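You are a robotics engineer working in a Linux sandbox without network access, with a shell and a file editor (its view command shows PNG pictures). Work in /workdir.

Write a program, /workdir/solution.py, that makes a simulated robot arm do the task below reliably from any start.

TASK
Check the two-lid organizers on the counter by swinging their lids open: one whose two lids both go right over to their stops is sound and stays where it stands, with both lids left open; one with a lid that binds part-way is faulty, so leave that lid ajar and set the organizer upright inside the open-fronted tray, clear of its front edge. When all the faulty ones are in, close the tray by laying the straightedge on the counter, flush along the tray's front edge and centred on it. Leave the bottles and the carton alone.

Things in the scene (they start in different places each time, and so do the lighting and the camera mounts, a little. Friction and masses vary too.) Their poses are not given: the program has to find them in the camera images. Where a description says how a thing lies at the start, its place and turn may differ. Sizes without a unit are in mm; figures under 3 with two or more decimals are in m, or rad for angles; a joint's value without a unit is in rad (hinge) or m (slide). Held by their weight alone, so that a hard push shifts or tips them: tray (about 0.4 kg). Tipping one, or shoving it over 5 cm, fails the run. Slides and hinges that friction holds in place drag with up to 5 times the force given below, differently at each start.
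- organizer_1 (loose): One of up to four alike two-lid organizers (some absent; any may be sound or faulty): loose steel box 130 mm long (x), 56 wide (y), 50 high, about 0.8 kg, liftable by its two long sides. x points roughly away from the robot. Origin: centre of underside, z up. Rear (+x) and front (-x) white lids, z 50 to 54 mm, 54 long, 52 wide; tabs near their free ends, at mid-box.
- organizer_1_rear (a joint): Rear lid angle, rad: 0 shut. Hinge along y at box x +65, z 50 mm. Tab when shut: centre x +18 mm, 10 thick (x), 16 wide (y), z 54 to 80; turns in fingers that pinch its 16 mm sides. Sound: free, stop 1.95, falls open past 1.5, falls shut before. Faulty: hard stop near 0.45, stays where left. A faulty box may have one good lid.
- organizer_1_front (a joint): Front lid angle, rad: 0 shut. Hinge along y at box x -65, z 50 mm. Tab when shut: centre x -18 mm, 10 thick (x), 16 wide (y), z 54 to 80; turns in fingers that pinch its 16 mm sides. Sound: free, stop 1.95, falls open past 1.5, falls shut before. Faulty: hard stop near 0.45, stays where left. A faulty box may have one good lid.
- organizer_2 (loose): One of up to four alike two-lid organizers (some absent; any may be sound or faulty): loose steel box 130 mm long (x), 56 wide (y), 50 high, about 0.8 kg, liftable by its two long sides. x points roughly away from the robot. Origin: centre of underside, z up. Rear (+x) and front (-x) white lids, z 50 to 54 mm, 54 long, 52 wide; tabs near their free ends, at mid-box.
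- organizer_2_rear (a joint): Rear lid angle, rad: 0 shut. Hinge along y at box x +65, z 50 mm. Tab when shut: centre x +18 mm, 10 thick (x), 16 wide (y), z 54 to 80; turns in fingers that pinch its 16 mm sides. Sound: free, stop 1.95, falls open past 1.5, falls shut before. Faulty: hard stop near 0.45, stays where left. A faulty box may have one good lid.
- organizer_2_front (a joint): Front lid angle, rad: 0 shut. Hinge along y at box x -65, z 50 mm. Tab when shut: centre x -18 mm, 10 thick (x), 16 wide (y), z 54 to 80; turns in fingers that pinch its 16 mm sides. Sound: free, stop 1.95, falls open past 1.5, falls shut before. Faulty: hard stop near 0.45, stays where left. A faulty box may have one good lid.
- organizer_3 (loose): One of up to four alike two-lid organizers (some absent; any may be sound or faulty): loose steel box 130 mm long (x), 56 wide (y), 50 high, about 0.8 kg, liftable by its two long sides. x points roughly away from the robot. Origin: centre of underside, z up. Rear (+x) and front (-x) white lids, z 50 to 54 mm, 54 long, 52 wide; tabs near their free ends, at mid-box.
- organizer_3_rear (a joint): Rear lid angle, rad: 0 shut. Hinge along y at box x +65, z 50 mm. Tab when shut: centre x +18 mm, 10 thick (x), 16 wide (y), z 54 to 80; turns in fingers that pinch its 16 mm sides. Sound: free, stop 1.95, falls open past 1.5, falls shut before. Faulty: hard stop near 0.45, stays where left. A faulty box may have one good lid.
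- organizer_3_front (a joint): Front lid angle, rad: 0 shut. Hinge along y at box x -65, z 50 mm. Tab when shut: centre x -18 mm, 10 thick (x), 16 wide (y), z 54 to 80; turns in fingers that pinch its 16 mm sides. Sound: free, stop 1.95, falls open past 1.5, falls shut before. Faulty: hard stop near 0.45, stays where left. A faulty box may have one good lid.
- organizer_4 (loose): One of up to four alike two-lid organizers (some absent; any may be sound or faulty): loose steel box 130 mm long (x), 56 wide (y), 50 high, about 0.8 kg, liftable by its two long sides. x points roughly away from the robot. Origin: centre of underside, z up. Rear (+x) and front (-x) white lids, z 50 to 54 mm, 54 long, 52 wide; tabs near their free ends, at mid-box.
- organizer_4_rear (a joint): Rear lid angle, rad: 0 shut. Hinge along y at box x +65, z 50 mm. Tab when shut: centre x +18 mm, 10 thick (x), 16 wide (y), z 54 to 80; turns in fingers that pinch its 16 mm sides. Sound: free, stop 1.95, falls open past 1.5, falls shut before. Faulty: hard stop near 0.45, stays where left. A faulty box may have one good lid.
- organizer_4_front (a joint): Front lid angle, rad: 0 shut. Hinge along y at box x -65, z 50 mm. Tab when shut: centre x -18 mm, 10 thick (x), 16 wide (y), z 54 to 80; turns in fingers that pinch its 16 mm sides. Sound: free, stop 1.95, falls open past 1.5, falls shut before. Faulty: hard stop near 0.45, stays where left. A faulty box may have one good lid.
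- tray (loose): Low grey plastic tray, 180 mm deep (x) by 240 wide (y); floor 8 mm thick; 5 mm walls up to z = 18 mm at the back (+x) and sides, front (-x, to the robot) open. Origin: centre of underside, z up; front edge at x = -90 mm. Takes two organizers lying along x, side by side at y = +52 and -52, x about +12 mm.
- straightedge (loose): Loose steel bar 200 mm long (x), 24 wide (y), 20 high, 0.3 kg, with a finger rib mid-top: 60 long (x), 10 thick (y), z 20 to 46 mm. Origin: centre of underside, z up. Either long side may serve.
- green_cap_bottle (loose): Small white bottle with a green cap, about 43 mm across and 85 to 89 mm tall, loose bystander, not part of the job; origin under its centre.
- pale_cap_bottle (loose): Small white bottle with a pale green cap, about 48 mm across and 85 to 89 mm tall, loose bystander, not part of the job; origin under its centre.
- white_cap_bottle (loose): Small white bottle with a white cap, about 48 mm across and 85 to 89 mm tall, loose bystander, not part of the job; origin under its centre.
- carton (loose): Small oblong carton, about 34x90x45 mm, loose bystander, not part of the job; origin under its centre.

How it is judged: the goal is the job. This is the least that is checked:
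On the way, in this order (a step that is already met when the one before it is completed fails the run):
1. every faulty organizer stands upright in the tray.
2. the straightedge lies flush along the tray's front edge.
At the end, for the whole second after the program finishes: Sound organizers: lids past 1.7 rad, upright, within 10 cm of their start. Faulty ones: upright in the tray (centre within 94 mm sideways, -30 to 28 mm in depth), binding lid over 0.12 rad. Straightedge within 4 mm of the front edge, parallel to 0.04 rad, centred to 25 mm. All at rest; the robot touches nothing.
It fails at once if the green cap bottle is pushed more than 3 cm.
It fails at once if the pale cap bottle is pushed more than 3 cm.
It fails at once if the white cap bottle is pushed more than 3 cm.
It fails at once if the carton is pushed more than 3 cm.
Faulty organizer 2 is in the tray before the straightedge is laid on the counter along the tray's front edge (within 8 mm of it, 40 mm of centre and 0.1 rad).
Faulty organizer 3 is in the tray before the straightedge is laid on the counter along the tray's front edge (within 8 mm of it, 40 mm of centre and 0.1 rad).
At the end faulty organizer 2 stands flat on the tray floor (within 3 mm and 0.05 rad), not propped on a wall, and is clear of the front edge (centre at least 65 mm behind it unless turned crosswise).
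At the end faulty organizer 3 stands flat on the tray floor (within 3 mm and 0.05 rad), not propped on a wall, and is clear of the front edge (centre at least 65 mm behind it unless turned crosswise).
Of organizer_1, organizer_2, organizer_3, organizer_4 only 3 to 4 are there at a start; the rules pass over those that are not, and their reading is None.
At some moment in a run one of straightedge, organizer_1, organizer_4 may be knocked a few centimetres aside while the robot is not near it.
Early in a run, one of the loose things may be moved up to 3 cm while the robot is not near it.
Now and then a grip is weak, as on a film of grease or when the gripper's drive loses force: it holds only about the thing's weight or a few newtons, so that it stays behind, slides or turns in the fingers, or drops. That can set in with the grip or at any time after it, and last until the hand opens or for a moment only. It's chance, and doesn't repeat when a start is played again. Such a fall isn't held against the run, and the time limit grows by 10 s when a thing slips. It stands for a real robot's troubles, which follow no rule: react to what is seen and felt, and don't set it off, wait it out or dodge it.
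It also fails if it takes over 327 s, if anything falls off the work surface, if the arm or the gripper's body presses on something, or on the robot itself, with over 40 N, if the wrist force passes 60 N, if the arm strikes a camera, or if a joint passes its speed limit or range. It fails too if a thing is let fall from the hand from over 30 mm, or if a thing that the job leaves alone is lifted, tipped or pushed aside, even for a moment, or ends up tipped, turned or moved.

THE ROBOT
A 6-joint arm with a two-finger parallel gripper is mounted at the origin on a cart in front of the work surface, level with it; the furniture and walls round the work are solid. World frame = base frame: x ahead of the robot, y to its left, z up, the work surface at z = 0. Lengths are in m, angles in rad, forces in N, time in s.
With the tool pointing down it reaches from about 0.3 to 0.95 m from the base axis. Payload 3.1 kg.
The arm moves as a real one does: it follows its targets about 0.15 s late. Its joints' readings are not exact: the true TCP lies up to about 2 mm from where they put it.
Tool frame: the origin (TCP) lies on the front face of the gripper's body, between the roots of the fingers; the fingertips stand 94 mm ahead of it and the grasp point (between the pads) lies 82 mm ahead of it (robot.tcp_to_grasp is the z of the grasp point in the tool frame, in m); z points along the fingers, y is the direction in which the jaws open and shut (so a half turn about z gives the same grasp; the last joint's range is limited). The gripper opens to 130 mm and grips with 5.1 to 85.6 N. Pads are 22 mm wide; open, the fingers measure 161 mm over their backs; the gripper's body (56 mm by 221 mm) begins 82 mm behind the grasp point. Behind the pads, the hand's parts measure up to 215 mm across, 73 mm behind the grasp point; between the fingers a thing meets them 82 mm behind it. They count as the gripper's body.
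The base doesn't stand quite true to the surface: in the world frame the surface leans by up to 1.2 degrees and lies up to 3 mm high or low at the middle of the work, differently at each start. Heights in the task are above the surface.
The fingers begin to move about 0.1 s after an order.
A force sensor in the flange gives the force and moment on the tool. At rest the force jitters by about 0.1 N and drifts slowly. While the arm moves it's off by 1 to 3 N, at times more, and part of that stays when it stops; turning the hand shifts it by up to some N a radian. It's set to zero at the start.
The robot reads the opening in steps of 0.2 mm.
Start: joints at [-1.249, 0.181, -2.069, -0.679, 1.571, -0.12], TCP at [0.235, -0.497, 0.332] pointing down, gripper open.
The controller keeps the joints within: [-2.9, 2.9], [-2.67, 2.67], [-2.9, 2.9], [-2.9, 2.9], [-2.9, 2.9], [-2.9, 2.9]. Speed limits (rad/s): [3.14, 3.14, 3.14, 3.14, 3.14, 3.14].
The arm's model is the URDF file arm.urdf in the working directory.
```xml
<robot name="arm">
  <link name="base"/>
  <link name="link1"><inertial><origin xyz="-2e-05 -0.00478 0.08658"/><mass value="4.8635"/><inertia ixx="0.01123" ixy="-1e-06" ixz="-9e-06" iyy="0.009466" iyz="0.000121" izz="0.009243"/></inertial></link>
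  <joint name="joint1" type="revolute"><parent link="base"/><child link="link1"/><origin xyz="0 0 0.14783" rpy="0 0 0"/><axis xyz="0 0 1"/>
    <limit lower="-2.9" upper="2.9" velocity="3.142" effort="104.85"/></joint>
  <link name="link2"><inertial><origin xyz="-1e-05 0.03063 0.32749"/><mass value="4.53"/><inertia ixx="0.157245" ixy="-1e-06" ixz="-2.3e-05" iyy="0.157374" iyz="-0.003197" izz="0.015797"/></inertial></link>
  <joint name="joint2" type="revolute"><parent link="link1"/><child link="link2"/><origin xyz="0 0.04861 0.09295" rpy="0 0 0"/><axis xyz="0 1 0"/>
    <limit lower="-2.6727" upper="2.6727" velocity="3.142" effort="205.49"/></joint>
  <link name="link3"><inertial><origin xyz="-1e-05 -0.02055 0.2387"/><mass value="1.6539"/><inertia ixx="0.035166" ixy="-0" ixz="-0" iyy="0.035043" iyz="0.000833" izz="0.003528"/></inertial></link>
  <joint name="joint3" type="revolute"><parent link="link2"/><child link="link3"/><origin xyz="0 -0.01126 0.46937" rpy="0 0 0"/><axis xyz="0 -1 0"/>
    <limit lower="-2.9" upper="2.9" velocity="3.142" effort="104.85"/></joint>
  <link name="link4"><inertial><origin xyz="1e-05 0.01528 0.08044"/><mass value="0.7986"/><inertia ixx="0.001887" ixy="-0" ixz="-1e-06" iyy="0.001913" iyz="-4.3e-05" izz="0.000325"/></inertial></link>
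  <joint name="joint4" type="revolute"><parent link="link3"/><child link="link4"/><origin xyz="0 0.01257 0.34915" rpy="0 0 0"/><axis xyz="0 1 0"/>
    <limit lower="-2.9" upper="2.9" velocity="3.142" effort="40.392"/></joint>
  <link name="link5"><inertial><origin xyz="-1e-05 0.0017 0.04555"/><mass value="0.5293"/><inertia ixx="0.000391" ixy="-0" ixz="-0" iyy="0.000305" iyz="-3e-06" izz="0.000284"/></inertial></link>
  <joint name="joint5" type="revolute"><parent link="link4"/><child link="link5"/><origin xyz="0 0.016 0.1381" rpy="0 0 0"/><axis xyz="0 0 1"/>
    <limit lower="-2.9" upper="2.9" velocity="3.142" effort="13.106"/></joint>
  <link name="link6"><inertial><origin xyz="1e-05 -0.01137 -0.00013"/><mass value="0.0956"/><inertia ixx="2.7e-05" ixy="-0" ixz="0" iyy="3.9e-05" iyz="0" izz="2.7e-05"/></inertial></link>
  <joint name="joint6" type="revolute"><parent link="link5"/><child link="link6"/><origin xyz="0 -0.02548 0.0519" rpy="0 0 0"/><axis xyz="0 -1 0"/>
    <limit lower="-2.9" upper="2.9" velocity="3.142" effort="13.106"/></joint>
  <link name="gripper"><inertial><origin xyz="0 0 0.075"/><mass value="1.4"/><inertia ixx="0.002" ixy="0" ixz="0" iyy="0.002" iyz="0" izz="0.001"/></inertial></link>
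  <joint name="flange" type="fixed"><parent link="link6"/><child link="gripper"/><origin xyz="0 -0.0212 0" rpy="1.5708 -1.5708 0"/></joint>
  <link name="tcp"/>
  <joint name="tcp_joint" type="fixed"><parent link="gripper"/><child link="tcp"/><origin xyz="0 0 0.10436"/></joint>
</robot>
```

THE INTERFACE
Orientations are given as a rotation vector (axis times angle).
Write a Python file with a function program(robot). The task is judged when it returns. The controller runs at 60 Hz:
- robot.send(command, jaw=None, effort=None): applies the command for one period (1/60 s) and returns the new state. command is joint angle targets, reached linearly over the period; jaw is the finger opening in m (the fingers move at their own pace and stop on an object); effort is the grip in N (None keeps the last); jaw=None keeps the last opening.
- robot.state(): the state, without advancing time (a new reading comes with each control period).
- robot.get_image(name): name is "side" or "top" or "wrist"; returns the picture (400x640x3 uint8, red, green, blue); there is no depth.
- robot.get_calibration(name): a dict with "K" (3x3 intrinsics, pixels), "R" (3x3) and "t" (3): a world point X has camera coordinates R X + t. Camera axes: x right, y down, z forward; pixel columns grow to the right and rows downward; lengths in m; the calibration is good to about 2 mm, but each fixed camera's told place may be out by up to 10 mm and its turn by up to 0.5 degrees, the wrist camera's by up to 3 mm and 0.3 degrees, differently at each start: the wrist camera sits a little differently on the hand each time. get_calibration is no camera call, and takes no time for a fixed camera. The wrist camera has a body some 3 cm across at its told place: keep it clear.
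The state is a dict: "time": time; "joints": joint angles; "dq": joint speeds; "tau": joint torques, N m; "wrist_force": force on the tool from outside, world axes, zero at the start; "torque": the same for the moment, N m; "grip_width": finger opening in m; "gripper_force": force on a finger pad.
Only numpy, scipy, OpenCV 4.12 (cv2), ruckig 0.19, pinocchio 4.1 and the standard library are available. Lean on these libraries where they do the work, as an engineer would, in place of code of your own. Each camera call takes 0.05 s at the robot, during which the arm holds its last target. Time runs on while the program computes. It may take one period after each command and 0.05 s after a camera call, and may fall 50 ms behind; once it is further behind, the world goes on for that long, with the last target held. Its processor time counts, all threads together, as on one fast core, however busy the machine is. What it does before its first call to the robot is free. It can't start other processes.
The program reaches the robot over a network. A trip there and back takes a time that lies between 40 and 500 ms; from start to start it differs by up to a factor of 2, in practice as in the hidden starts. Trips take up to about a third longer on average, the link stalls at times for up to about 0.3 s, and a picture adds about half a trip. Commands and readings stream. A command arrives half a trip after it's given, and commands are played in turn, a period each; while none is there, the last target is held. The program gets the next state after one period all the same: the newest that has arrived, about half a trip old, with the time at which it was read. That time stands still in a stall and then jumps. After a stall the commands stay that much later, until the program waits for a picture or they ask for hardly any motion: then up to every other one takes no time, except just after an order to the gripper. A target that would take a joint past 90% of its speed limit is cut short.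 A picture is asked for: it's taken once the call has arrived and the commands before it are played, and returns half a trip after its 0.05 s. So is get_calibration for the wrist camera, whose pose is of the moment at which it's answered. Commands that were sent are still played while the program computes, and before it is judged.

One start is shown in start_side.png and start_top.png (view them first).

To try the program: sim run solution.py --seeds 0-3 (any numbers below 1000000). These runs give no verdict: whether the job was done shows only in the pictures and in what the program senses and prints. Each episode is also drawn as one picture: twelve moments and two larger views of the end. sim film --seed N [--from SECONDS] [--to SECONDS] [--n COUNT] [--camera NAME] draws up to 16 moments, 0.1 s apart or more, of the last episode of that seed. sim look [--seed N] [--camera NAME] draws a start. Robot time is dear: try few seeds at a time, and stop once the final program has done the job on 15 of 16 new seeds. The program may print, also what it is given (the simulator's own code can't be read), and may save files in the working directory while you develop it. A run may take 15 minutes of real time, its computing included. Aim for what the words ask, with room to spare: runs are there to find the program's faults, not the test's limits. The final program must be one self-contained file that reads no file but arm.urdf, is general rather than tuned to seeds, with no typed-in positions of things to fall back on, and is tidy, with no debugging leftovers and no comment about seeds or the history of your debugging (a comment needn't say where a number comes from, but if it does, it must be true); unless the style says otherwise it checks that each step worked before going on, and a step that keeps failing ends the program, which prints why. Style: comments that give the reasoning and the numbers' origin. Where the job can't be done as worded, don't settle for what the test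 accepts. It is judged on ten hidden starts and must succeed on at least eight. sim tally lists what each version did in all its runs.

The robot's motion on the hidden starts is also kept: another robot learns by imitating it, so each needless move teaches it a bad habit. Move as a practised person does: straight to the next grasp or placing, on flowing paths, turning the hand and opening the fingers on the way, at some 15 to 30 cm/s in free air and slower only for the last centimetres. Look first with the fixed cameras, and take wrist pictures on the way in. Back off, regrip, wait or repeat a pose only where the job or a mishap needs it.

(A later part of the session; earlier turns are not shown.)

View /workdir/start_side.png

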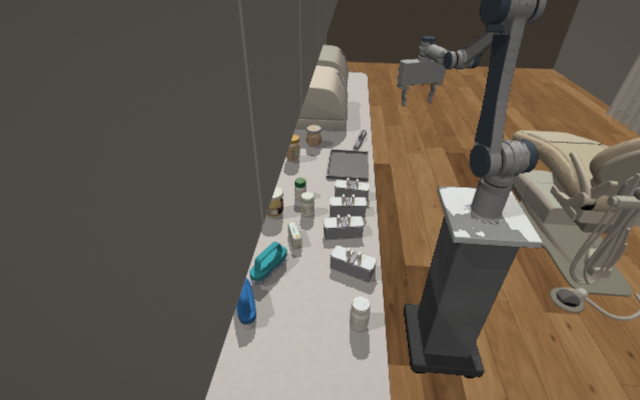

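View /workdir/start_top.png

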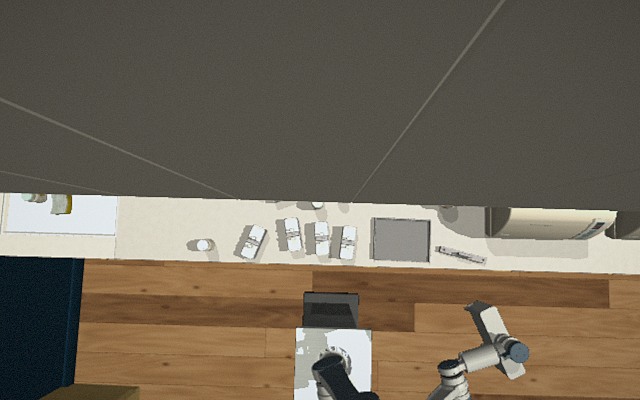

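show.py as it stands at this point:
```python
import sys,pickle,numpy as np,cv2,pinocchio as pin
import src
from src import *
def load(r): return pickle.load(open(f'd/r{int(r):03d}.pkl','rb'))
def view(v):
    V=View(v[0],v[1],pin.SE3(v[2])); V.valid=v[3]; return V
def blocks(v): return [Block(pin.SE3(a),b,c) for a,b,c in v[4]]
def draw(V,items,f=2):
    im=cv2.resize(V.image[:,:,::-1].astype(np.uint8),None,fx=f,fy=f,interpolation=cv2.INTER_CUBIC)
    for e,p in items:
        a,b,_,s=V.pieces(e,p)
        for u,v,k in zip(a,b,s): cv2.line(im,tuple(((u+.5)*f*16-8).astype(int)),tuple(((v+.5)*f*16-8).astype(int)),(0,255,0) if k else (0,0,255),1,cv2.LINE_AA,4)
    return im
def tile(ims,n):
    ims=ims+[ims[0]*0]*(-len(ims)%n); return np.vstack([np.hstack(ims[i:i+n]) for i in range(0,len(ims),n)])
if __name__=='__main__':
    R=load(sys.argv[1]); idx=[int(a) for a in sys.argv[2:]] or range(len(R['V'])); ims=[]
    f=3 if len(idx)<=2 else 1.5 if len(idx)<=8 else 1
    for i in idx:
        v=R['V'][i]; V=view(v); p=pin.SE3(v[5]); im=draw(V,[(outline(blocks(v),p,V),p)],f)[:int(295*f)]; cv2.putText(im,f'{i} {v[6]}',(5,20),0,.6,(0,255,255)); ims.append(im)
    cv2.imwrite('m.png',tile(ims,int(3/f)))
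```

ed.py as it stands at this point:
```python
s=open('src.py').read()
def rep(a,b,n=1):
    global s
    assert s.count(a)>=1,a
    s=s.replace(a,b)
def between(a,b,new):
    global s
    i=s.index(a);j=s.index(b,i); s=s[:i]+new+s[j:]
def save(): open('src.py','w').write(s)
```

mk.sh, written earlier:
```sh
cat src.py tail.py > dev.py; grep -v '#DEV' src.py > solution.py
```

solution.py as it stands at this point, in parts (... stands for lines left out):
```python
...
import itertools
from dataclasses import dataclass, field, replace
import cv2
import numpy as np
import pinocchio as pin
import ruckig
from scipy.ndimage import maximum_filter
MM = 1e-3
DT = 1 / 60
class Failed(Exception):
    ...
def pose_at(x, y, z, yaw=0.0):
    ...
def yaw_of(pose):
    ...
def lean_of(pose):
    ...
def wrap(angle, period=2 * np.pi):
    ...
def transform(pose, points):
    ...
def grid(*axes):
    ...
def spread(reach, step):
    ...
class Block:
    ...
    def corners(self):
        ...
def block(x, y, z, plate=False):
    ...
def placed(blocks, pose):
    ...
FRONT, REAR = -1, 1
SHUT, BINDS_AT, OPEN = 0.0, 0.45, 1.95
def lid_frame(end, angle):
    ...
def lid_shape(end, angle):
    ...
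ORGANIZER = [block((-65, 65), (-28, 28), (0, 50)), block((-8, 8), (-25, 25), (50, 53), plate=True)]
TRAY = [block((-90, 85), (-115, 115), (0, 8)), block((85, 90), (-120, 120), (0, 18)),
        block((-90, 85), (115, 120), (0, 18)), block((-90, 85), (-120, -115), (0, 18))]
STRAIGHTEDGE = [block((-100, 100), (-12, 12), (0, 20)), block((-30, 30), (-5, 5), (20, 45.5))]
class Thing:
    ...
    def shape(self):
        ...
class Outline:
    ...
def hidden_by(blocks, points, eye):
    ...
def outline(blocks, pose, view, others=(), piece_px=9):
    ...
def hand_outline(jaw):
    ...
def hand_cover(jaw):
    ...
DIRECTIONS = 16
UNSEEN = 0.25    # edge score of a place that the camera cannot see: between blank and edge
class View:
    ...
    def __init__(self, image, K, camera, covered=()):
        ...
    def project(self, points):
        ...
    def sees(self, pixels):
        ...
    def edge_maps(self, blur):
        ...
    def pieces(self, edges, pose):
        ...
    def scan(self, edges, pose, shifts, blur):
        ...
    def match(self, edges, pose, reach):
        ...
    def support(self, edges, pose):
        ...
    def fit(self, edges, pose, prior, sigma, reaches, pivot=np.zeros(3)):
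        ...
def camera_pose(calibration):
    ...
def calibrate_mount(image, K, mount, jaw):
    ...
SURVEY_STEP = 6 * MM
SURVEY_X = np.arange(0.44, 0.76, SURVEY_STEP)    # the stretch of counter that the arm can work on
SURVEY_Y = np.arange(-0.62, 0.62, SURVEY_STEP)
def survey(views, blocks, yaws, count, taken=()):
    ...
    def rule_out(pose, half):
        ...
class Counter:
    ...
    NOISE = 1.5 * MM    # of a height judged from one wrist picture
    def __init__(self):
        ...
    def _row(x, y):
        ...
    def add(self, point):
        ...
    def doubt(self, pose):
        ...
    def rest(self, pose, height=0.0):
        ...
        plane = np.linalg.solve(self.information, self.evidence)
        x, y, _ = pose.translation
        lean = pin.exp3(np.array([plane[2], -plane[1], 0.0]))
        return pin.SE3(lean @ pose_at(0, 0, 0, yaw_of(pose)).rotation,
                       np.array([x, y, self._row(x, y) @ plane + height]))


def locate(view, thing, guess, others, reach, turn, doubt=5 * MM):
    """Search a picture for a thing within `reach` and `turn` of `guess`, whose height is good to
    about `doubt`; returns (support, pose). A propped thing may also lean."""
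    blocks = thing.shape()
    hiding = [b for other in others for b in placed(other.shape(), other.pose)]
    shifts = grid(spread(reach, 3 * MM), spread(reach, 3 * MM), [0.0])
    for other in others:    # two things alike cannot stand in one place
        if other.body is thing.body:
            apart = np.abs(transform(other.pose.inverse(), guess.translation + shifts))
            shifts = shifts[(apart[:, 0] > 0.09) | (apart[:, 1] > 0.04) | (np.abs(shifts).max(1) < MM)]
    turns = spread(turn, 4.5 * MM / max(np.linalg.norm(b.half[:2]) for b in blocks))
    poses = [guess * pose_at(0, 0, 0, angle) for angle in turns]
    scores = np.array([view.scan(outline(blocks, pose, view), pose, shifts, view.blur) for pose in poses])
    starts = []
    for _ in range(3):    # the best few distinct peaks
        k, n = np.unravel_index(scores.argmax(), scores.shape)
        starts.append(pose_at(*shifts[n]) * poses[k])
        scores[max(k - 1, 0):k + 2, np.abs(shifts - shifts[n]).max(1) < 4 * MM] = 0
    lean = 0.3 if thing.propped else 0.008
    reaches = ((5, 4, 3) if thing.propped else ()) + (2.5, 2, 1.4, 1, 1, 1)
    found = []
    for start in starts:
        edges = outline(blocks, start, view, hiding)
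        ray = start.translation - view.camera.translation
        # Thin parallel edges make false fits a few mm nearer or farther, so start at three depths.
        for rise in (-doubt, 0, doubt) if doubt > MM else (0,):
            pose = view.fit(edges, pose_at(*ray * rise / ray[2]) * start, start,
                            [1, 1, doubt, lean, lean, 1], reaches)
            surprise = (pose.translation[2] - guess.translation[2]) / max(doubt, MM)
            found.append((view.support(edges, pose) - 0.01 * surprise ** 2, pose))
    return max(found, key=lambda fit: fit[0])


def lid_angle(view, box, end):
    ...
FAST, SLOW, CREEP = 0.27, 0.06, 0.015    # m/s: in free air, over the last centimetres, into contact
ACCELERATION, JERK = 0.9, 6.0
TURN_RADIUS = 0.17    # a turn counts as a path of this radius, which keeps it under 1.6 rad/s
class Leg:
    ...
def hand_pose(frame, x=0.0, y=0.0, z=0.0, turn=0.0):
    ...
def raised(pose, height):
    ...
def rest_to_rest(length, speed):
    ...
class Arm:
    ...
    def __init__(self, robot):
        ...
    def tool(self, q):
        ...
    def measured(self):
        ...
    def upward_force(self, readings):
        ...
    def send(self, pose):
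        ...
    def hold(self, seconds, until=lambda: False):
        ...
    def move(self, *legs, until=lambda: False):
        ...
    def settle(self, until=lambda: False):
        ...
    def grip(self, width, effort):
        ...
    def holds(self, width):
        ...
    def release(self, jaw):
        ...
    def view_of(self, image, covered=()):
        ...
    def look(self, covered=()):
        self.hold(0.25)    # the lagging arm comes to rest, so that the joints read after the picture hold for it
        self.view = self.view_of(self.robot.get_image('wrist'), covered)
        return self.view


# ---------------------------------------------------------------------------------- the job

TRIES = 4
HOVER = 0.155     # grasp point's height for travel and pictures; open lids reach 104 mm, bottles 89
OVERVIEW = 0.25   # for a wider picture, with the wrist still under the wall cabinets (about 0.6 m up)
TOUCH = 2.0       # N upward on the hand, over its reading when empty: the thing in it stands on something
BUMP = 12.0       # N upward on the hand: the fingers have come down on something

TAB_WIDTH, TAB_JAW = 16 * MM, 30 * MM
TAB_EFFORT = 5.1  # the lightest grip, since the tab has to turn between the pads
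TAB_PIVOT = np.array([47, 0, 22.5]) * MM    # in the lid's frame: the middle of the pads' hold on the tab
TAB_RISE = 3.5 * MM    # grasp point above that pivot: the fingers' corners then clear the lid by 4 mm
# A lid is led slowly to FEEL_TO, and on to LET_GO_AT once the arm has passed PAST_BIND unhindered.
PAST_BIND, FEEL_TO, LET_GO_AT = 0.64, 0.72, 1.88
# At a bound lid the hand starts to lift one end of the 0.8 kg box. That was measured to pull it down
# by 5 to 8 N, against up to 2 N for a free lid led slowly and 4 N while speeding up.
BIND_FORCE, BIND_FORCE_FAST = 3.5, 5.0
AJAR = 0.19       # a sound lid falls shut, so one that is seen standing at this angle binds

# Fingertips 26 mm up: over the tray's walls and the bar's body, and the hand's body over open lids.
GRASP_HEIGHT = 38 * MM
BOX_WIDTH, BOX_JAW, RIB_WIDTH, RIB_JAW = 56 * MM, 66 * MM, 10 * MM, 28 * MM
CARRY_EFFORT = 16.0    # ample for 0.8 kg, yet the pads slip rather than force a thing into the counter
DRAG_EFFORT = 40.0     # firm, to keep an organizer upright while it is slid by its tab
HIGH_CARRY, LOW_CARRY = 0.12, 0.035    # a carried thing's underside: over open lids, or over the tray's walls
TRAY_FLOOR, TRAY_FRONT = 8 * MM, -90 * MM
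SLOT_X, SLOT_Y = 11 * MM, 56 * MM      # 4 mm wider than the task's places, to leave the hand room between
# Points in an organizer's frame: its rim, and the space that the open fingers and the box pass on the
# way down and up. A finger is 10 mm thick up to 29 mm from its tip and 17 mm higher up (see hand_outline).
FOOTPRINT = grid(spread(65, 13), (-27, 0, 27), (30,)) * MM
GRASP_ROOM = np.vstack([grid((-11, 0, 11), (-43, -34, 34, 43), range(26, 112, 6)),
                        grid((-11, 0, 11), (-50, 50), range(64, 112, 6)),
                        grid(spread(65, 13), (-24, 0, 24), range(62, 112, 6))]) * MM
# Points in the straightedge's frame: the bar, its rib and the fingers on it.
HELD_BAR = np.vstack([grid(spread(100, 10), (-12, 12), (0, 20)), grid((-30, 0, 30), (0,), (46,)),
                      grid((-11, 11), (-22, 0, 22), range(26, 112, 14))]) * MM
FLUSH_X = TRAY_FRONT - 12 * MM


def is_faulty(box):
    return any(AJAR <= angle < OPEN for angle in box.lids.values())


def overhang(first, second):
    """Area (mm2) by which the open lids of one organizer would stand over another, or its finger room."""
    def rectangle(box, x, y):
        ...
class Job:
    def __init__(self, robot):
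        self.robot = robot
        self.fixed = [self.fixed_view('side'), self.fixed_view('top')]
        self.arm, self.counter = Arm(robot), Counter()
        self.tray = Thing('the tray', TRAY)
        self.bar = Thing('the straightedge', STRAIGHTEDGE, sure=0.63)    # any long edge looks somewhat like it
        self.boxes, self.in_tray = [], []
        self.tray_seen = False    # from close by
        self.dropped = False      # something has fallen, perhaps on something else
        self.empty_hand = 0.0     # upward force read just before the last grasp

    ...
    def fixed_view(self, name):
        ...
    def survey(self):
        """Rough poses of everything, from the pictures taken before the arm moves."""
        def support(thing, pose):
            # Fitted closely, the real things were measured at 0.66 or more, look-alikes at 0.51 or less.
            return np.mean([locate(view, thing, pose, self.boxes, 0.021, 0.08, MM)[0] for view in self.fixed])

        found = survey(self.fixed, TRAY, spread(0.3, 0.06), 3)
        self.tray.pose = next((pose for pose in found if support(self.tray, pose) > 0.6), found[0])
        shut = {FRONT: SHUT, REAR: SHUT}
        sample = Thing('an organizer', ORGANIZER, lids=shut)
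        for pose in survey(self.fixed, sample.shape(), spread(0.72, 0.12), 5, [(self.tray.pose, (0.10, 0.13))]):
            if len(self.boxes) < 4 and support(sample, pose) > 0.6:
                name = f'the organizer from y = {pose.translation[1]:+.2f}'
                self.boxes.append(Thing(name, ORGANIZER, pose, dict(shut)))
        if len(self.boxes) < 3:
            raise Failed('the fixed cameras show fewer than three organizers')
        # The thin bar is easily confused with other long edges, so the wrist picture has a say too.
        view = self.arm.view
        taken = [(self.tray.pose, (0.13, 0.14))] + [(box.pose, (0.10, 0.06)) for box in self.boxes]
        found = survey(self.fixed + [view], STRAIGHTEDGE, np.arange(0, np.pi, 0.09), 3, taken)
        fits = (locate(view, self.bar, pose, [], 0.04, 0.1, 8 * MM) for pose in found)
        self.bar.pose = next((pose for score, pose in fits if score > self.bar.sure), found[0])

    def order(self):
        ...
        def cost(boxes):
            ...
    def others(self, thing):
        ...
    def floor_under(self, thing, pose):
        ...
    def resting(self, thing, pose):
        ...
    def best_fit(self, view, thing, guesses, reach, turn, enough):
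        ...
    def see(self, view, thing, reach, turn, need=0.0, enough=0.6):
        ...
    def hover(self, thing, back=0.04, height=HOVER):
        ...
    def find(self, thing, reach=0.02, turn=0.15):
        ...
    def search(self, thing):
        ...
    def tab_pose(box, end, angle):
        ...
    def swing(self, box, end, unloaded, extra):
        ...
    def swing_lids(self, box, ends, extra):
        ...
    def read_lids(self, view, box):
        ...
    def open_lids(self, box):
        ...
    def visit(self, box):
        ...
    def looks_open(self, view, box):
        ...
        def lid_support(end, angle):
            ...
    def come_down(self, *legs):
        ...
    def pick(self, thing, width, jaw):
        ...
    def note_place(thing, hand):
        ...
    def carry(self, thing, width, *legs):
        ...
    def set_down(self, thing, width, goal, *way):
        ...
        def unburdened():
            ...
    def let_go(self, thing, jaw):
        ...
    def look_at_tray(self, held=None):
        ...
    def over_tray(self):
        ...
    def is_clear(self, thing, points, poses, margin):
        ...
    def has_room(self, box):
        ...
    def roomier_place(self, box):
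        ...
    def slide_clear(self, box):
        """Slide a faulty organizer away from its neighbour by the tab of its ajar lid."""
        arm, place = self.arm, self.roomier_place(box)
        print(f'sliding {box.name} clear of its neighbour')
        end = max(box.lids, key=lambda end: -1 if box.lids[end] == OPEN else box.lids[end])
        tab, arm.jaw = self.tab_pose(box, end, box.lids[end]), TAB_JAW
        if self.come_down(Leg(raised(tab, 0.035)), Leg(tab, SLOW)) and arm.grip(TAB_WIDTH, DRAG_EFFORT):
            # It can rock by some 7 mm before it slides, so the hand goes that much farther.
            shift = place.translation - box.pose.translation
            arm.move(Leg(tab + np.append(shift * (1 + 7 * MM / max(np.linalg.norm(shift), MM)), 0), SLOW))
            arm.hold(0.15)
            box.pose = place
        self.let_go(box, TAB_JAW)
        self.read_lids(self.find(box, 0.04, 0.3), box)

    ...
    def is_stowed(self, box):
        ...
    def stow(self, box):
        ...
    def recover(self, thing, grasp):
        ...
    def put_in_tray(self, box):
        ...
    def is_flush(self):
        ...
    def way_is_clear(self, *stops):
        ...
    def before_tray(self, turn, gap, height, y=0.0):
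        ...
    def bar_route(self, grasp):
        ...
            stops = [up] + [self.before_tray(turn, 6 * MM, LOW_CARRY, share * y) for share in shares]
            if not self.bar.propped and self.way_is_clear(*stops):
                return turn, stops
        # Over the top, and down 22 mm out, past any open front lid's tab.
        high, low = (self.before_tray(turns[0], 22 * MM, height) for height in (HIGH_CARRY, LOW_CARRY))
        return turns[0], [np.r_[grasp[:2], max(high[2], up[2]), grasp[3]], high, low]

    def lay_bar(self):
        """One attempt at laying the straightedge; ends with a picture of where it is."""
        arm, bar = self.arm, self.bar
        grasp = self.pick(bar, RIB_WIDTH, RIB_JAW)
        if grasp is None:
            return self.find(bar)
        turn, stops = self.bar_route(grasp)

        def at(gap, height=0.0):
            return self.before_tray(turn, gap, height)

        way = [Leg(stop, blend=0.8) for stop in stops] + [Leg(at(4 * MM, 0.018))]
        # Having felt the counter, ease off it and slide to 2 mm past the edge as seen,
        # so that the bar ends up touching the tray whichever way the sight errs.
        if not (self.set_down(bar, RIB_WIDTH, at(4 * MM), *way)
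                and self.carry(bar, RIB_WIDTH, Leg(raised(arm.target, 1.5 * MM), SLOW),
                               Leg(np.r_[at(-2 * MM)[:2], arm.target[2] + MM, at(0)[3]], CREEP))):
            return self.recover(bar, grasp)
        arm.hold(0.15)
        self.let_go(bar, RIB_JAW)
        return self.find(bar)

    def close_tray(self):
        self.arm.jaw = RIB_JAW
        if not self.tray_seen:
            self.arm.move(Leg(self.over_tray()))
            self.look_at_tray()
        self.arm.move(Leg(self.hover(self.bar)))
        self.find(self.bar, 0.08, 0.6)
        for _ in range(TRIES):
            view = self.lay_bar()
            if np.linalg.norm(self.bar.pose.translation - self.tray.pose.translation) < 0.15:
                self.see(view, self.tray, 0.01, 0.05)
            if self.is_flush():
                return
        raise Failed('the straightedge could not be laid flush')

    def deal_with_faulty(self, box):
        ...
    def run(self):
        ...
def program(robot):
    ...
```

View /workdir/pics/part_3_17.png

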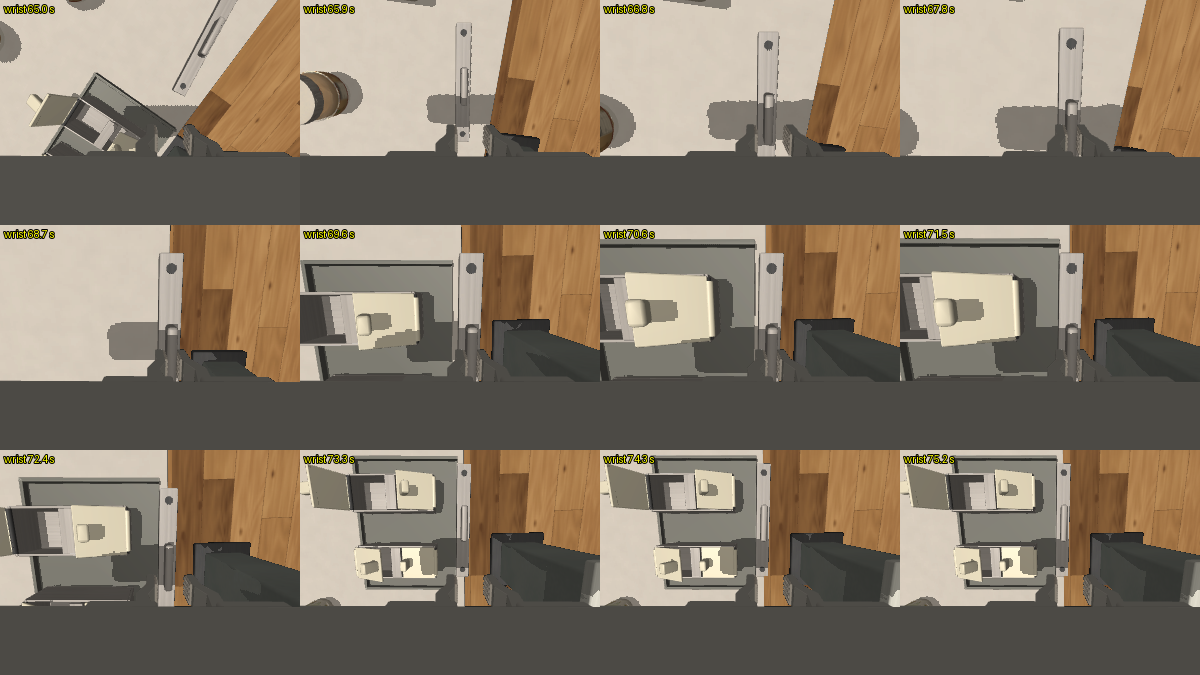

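```bash
cd /workdir && sim film --seed 17 --from 0 --to 18 --n 6 --camera top; sim look --help; sim look --seed 17 --camera top
```

```text
picture: /workdir/pics/part_4_17.png
usage: sim look [-h] [--seed SEED] [--camera CAMERA]

options:
  -h, --help       show this help message and exit
  --seed SEED
  --camera CAMERA
picture: /workdir/pics/look_9.png
```

View /workdir/pics/part_4_17.png

View /workdir/pics/look_9.png

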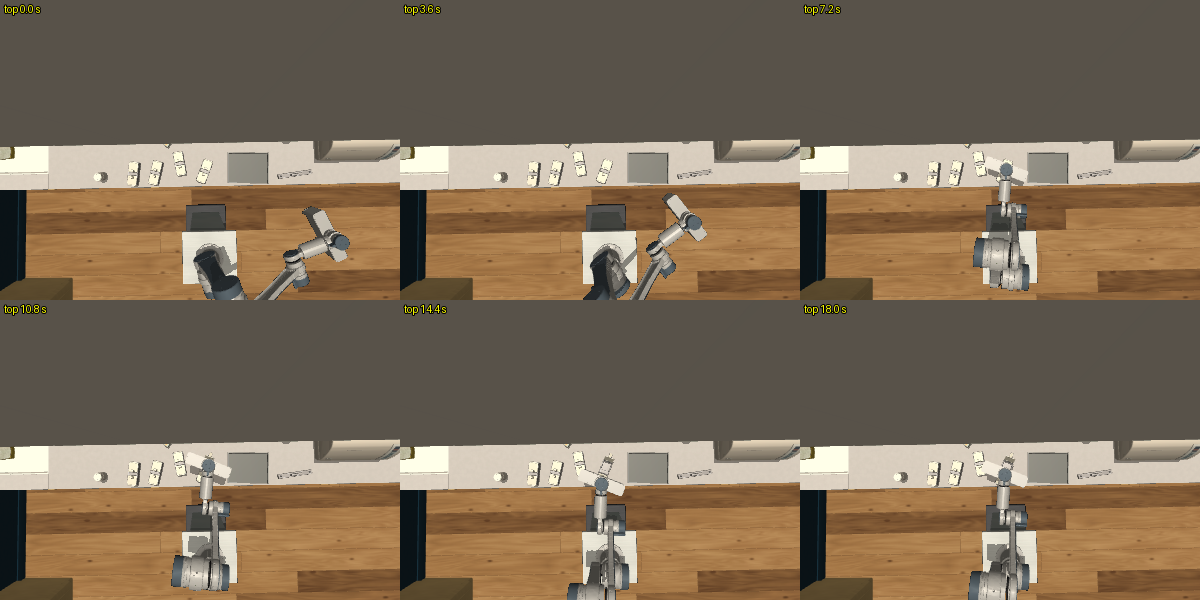

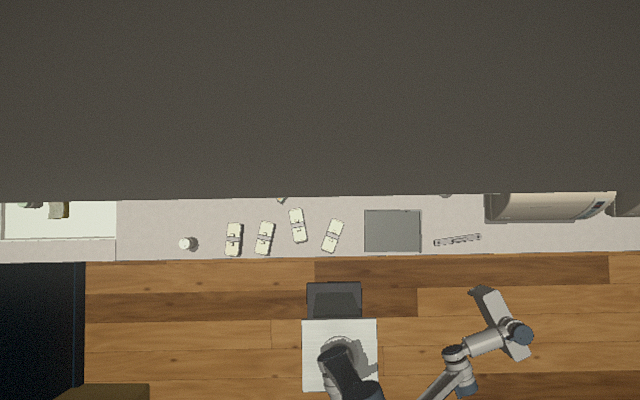

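```bash
cd /workdir && cat > b4.py <<'E'
from show import *
ims=[]
for r in (2,7,9,11,17,20):
    R=load(r); ims.append(R['I'][2][1][:,:,::-1].copy())
cv2.imwrite('m.png',tile(ims,3))
E
python3 b4.py
```

View /workdir/m.png

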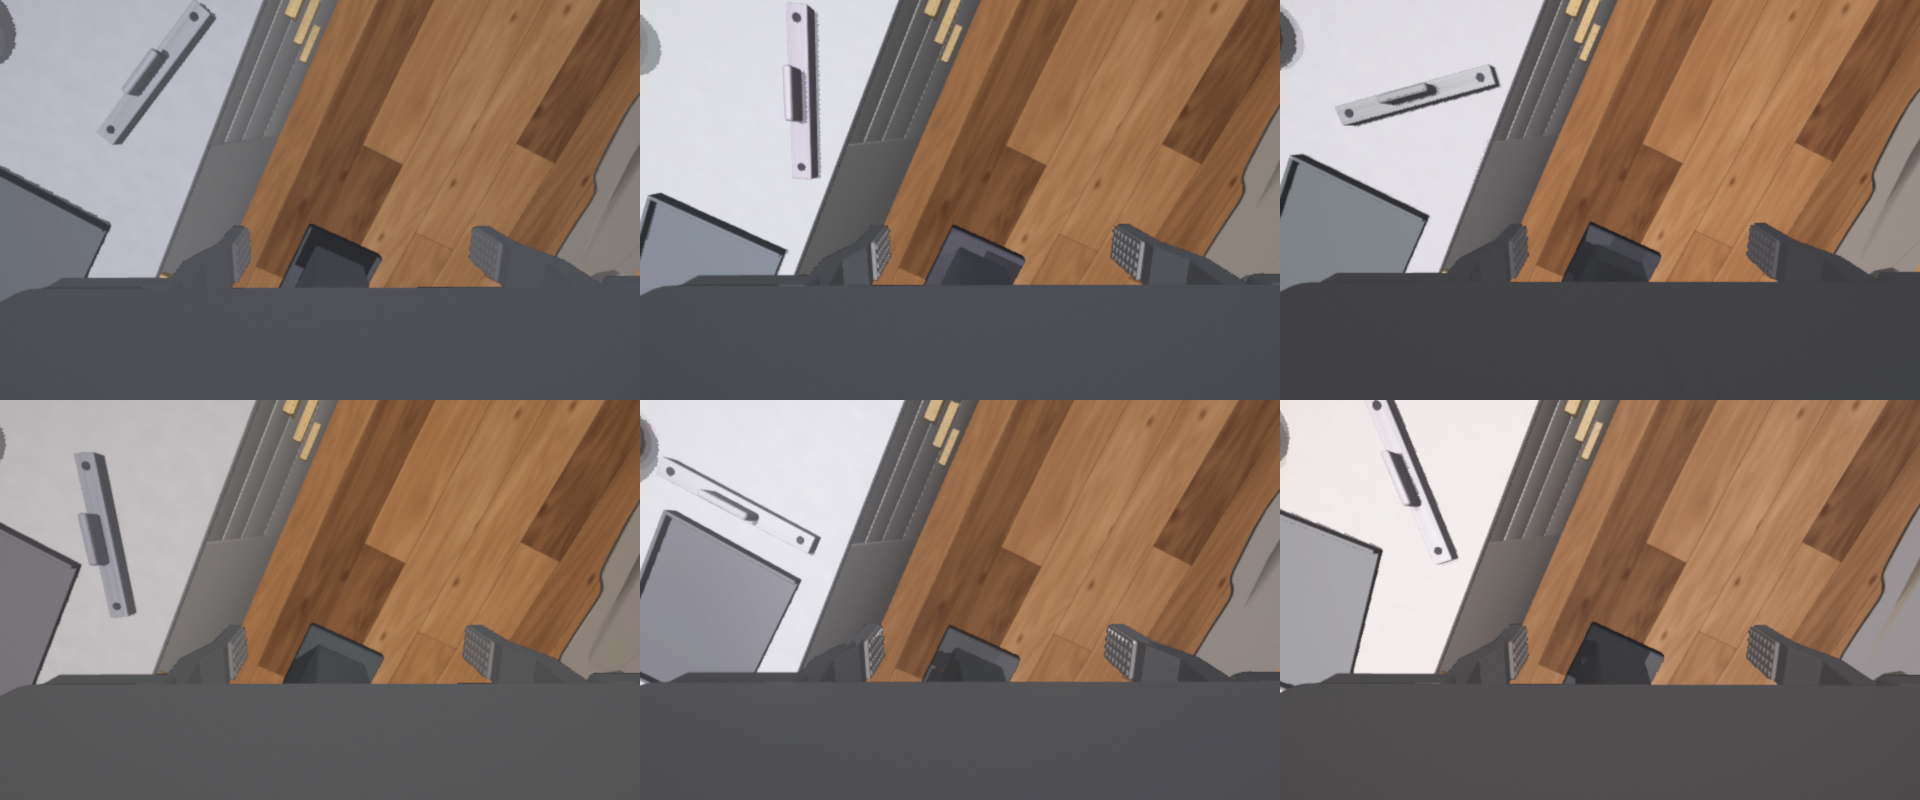

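```bash
cd /workdir && python3 - <<'E'
from ed import *
rep('''def locate(view, thing, guess''','''def front_edge(view, counter):
    """A frame on the counter's front edge, its x pointing inward: the long line in front of the
    working stretch where the lit top meets the shaded front. None if the picture does not show it."""
    ends = grid([0.0], spread(0.2, 0.012), [0.0])
    edges = Outline(ends[:-1], ends[1:], np.tile([1.0, 0, 0], (len(ends) - 1, 1)))
    shifts = grid(np.arange(-0.12, 0.02, 2 * MM), [0.0], [0.0])
    poses = [counter.rest(pose_at(SURVEY_X[0], view.camera.translation[1], 0, yaw)) for yaw in spread(0.06, 0.01)]
    scores = np.array([view.scan(edges, pose, shifts, view.blur) for pose in poses])
    k, n = np.unravel_index(scores.argmax(), scores.shape)
    start = pose_at(*shifts[n]) * poses[k]
    pose = view.fit(edges, start, start, [1, MM, 0.1 * MM, 0.001, 0.001, 1], (2, 1.4, 1, 1))
    print('  edge', round(view.support(edges, pose), 2), np.round(hand_pose(pose), 4))  #DEV
    return pose if view.support(edges, pose) > 0.6 else None


def locate(view, thing, guess''')
rep('''        self.arm, self.counter = Arm(robot), Counter()
''','''        self.arm, self.counter = Arm(robot), Counter()
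        self.first_view = self.arm.view    # from the start pose, in front of the counter
''')
rep('''        view = self.arm.view
        taken =''','''        view = self.first_view
        taken =''')
rep('''FLUSH_X = TRAY_FRONT - 12 * MM
''','''FLUSH_X = TRAY_FRONT - 12 * MM
LEDGE = 22 * MM    # of counter wanted before the tray: the 24 mm bar's middle is then 10 mm from falling off
''')
rep("DRAG_EFFORT = 40.0     # firm, to keep an organizer upright while it is slid by its tab","DRAG_EFFORT = 40.0     # firm, to keep a thing upright in the fingers while sliding a load over the counter")
between("        # Having felt the counter, ease off it","        arm.hold(0.15)\n        self.let_go(bar","""        if not self.set_down(bar, RIB_WIDTH, at(4 * MM), *way):
            return self.recover(bar, grasp)
        # Having felt the counter, ease off it and slide to 2 mm past the edge as seen, so that the bar
        # ends up touching the tray whichever way the sight errs; farther if it would overhang the counter.
        shove = self.ledge_shortfall()
        if shove:
            print(f'pushing the tray back by {shove / MM:.0f} mm, to make room for the straightedge')
            arm.effort = DRAG_EFFORT
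        flush = np.r_[at(-2 * MM - shove)[:2], arm.target[2] + MM, at(0)[3]]
        if not self.carry(bar, RIB_WIDTH, Leg(raised(arm.target, 1.5 * MM), SLOW), Leg(flush, CREEP)):
            return self.recover(bar, grasp)
        self.tray.pose = self.tray.pose * pose_at(shove, 0, 0)
""")
rep('''    def lay_bar(self):''','''    def ledge_shortfall(self):
        """How much too near the counter's edge the tray stands; at most 2 cm of the 5 cm it may be shoved."""
        edge = front_edge(self.first_view, self.counter)
        if edge is None:
            return 0.0
        ledge = edge.actInv(self.tray.pose.act(np.array([TRAY_FRONT, 0, 0])))[0]
        print('  ledge', round(ledge * 1000, 1))  #DEV
        return float(np.clip(LEDGE - ledge, 0, 0.02))

    def lay_bar(self):''')
rep('''        arm, bar = self.arm, self.bar
        grasp = self.pick(bar''','''        arm, bar, shove = self.arm, self.bar, self.ledge_shortfall()
        grasp = self.pick(bar''')
rep("        shove = self.ledge_shortfall()\n","")
rep("self.see(view, self.tray, 0.01, 0.05)","self.see(view, self.tray, 0.02, 0.05)")
save()
E
sh mk.sh; cat > b5.py <<'E'
from show import *
import time,io,contextlib
np.set_printoptions(suppress=True,precision=3)
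for r in (2,3,4,5,6,7,8,9,11,12,17,18,19,20):
    R=load(r)
    class Rb:
        tcp_to_grasp=.082
        def state(s): return R['I'][2][2]
        def get_image(s,n): return next(i[1] for i in R['I'] if i[0]==n)
        def get_calibration(s,n): return R['C'][n]
    J=Job(Rb()); J.first_view.edge_maps(2.0)
    for v in R['V']:
        p=pin.SE3(v[5])
        if v[6]=='the tray': J.tray.pose=p; J.counter.add(p.translation)
        elif 'org' in v[6] and p.translation[1]>-.1: J.counter.add(p.translation)
    t=time.time(); print(r,J.ledge_shortfall(),round(time.time()-t,3))
E
python3 b5.py | paste - - -
```

```text
  edge 1.0 [ 0.413 -0.548 -0.008 -0.001]	  ledge 89.7	2 0.0 0.015
  edge 1.0 [ 0.412 -0.545  0.007  0.   ]	  ledge 44.8	3 0.0 0.01
  edge 1.0 [ 0.41  -0.549 -0.009 -0.002]	  ledge 61.8	4 0.0 0.01
  edge 1.0 [ 0.412 -0.55   0.     0.001]	  ledge 104.5	5 0.0 0.01
  edge 1.0 [ 0.411 -0.546 -0.007 -0.004]	  ledge 81.6	6 0.0 0.01
  edge 1.0 [ 0.412 -0.547  0.002 -0.002]	  ledge 23.9	7 0.0 0.01
  edge 1.0 [ 0.411 -0.544 -0.01  -0.002]	  ledge 122.9	8 0.0 0.01
  edge 1.0 [ 0.411 -0.546 -0.011  0.001]	  ledge 46.2	9 0.0 0.01
  edge 1.0 [ 0.413 -0.549 -0.005  0.   ]	  ledge 141.1	11 0.0 0.016
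  edge 1.0 [ 0.41  -0.549  0.003 -0.004]	  ledge 108.9	12 0.0 0.012
  edge 1.0 [ 0.41  -0.548 -0.008 -0.004]	  ledge 50.4	17 0.0 0.015
  edge 0.99 [ 0.412 -0.547  0.003 -0.002]	  ledge 74.3	18 0.0 0.016
  edge 1.0 [ 0.411 -0.546 -0.003 -0.001]	  ledge 77.2	19 0.0 0.016
  edge 1.0 [ 0.411 -0.549  0.    -0.003]	  ledge 108.4	20 0.0 0.017
```

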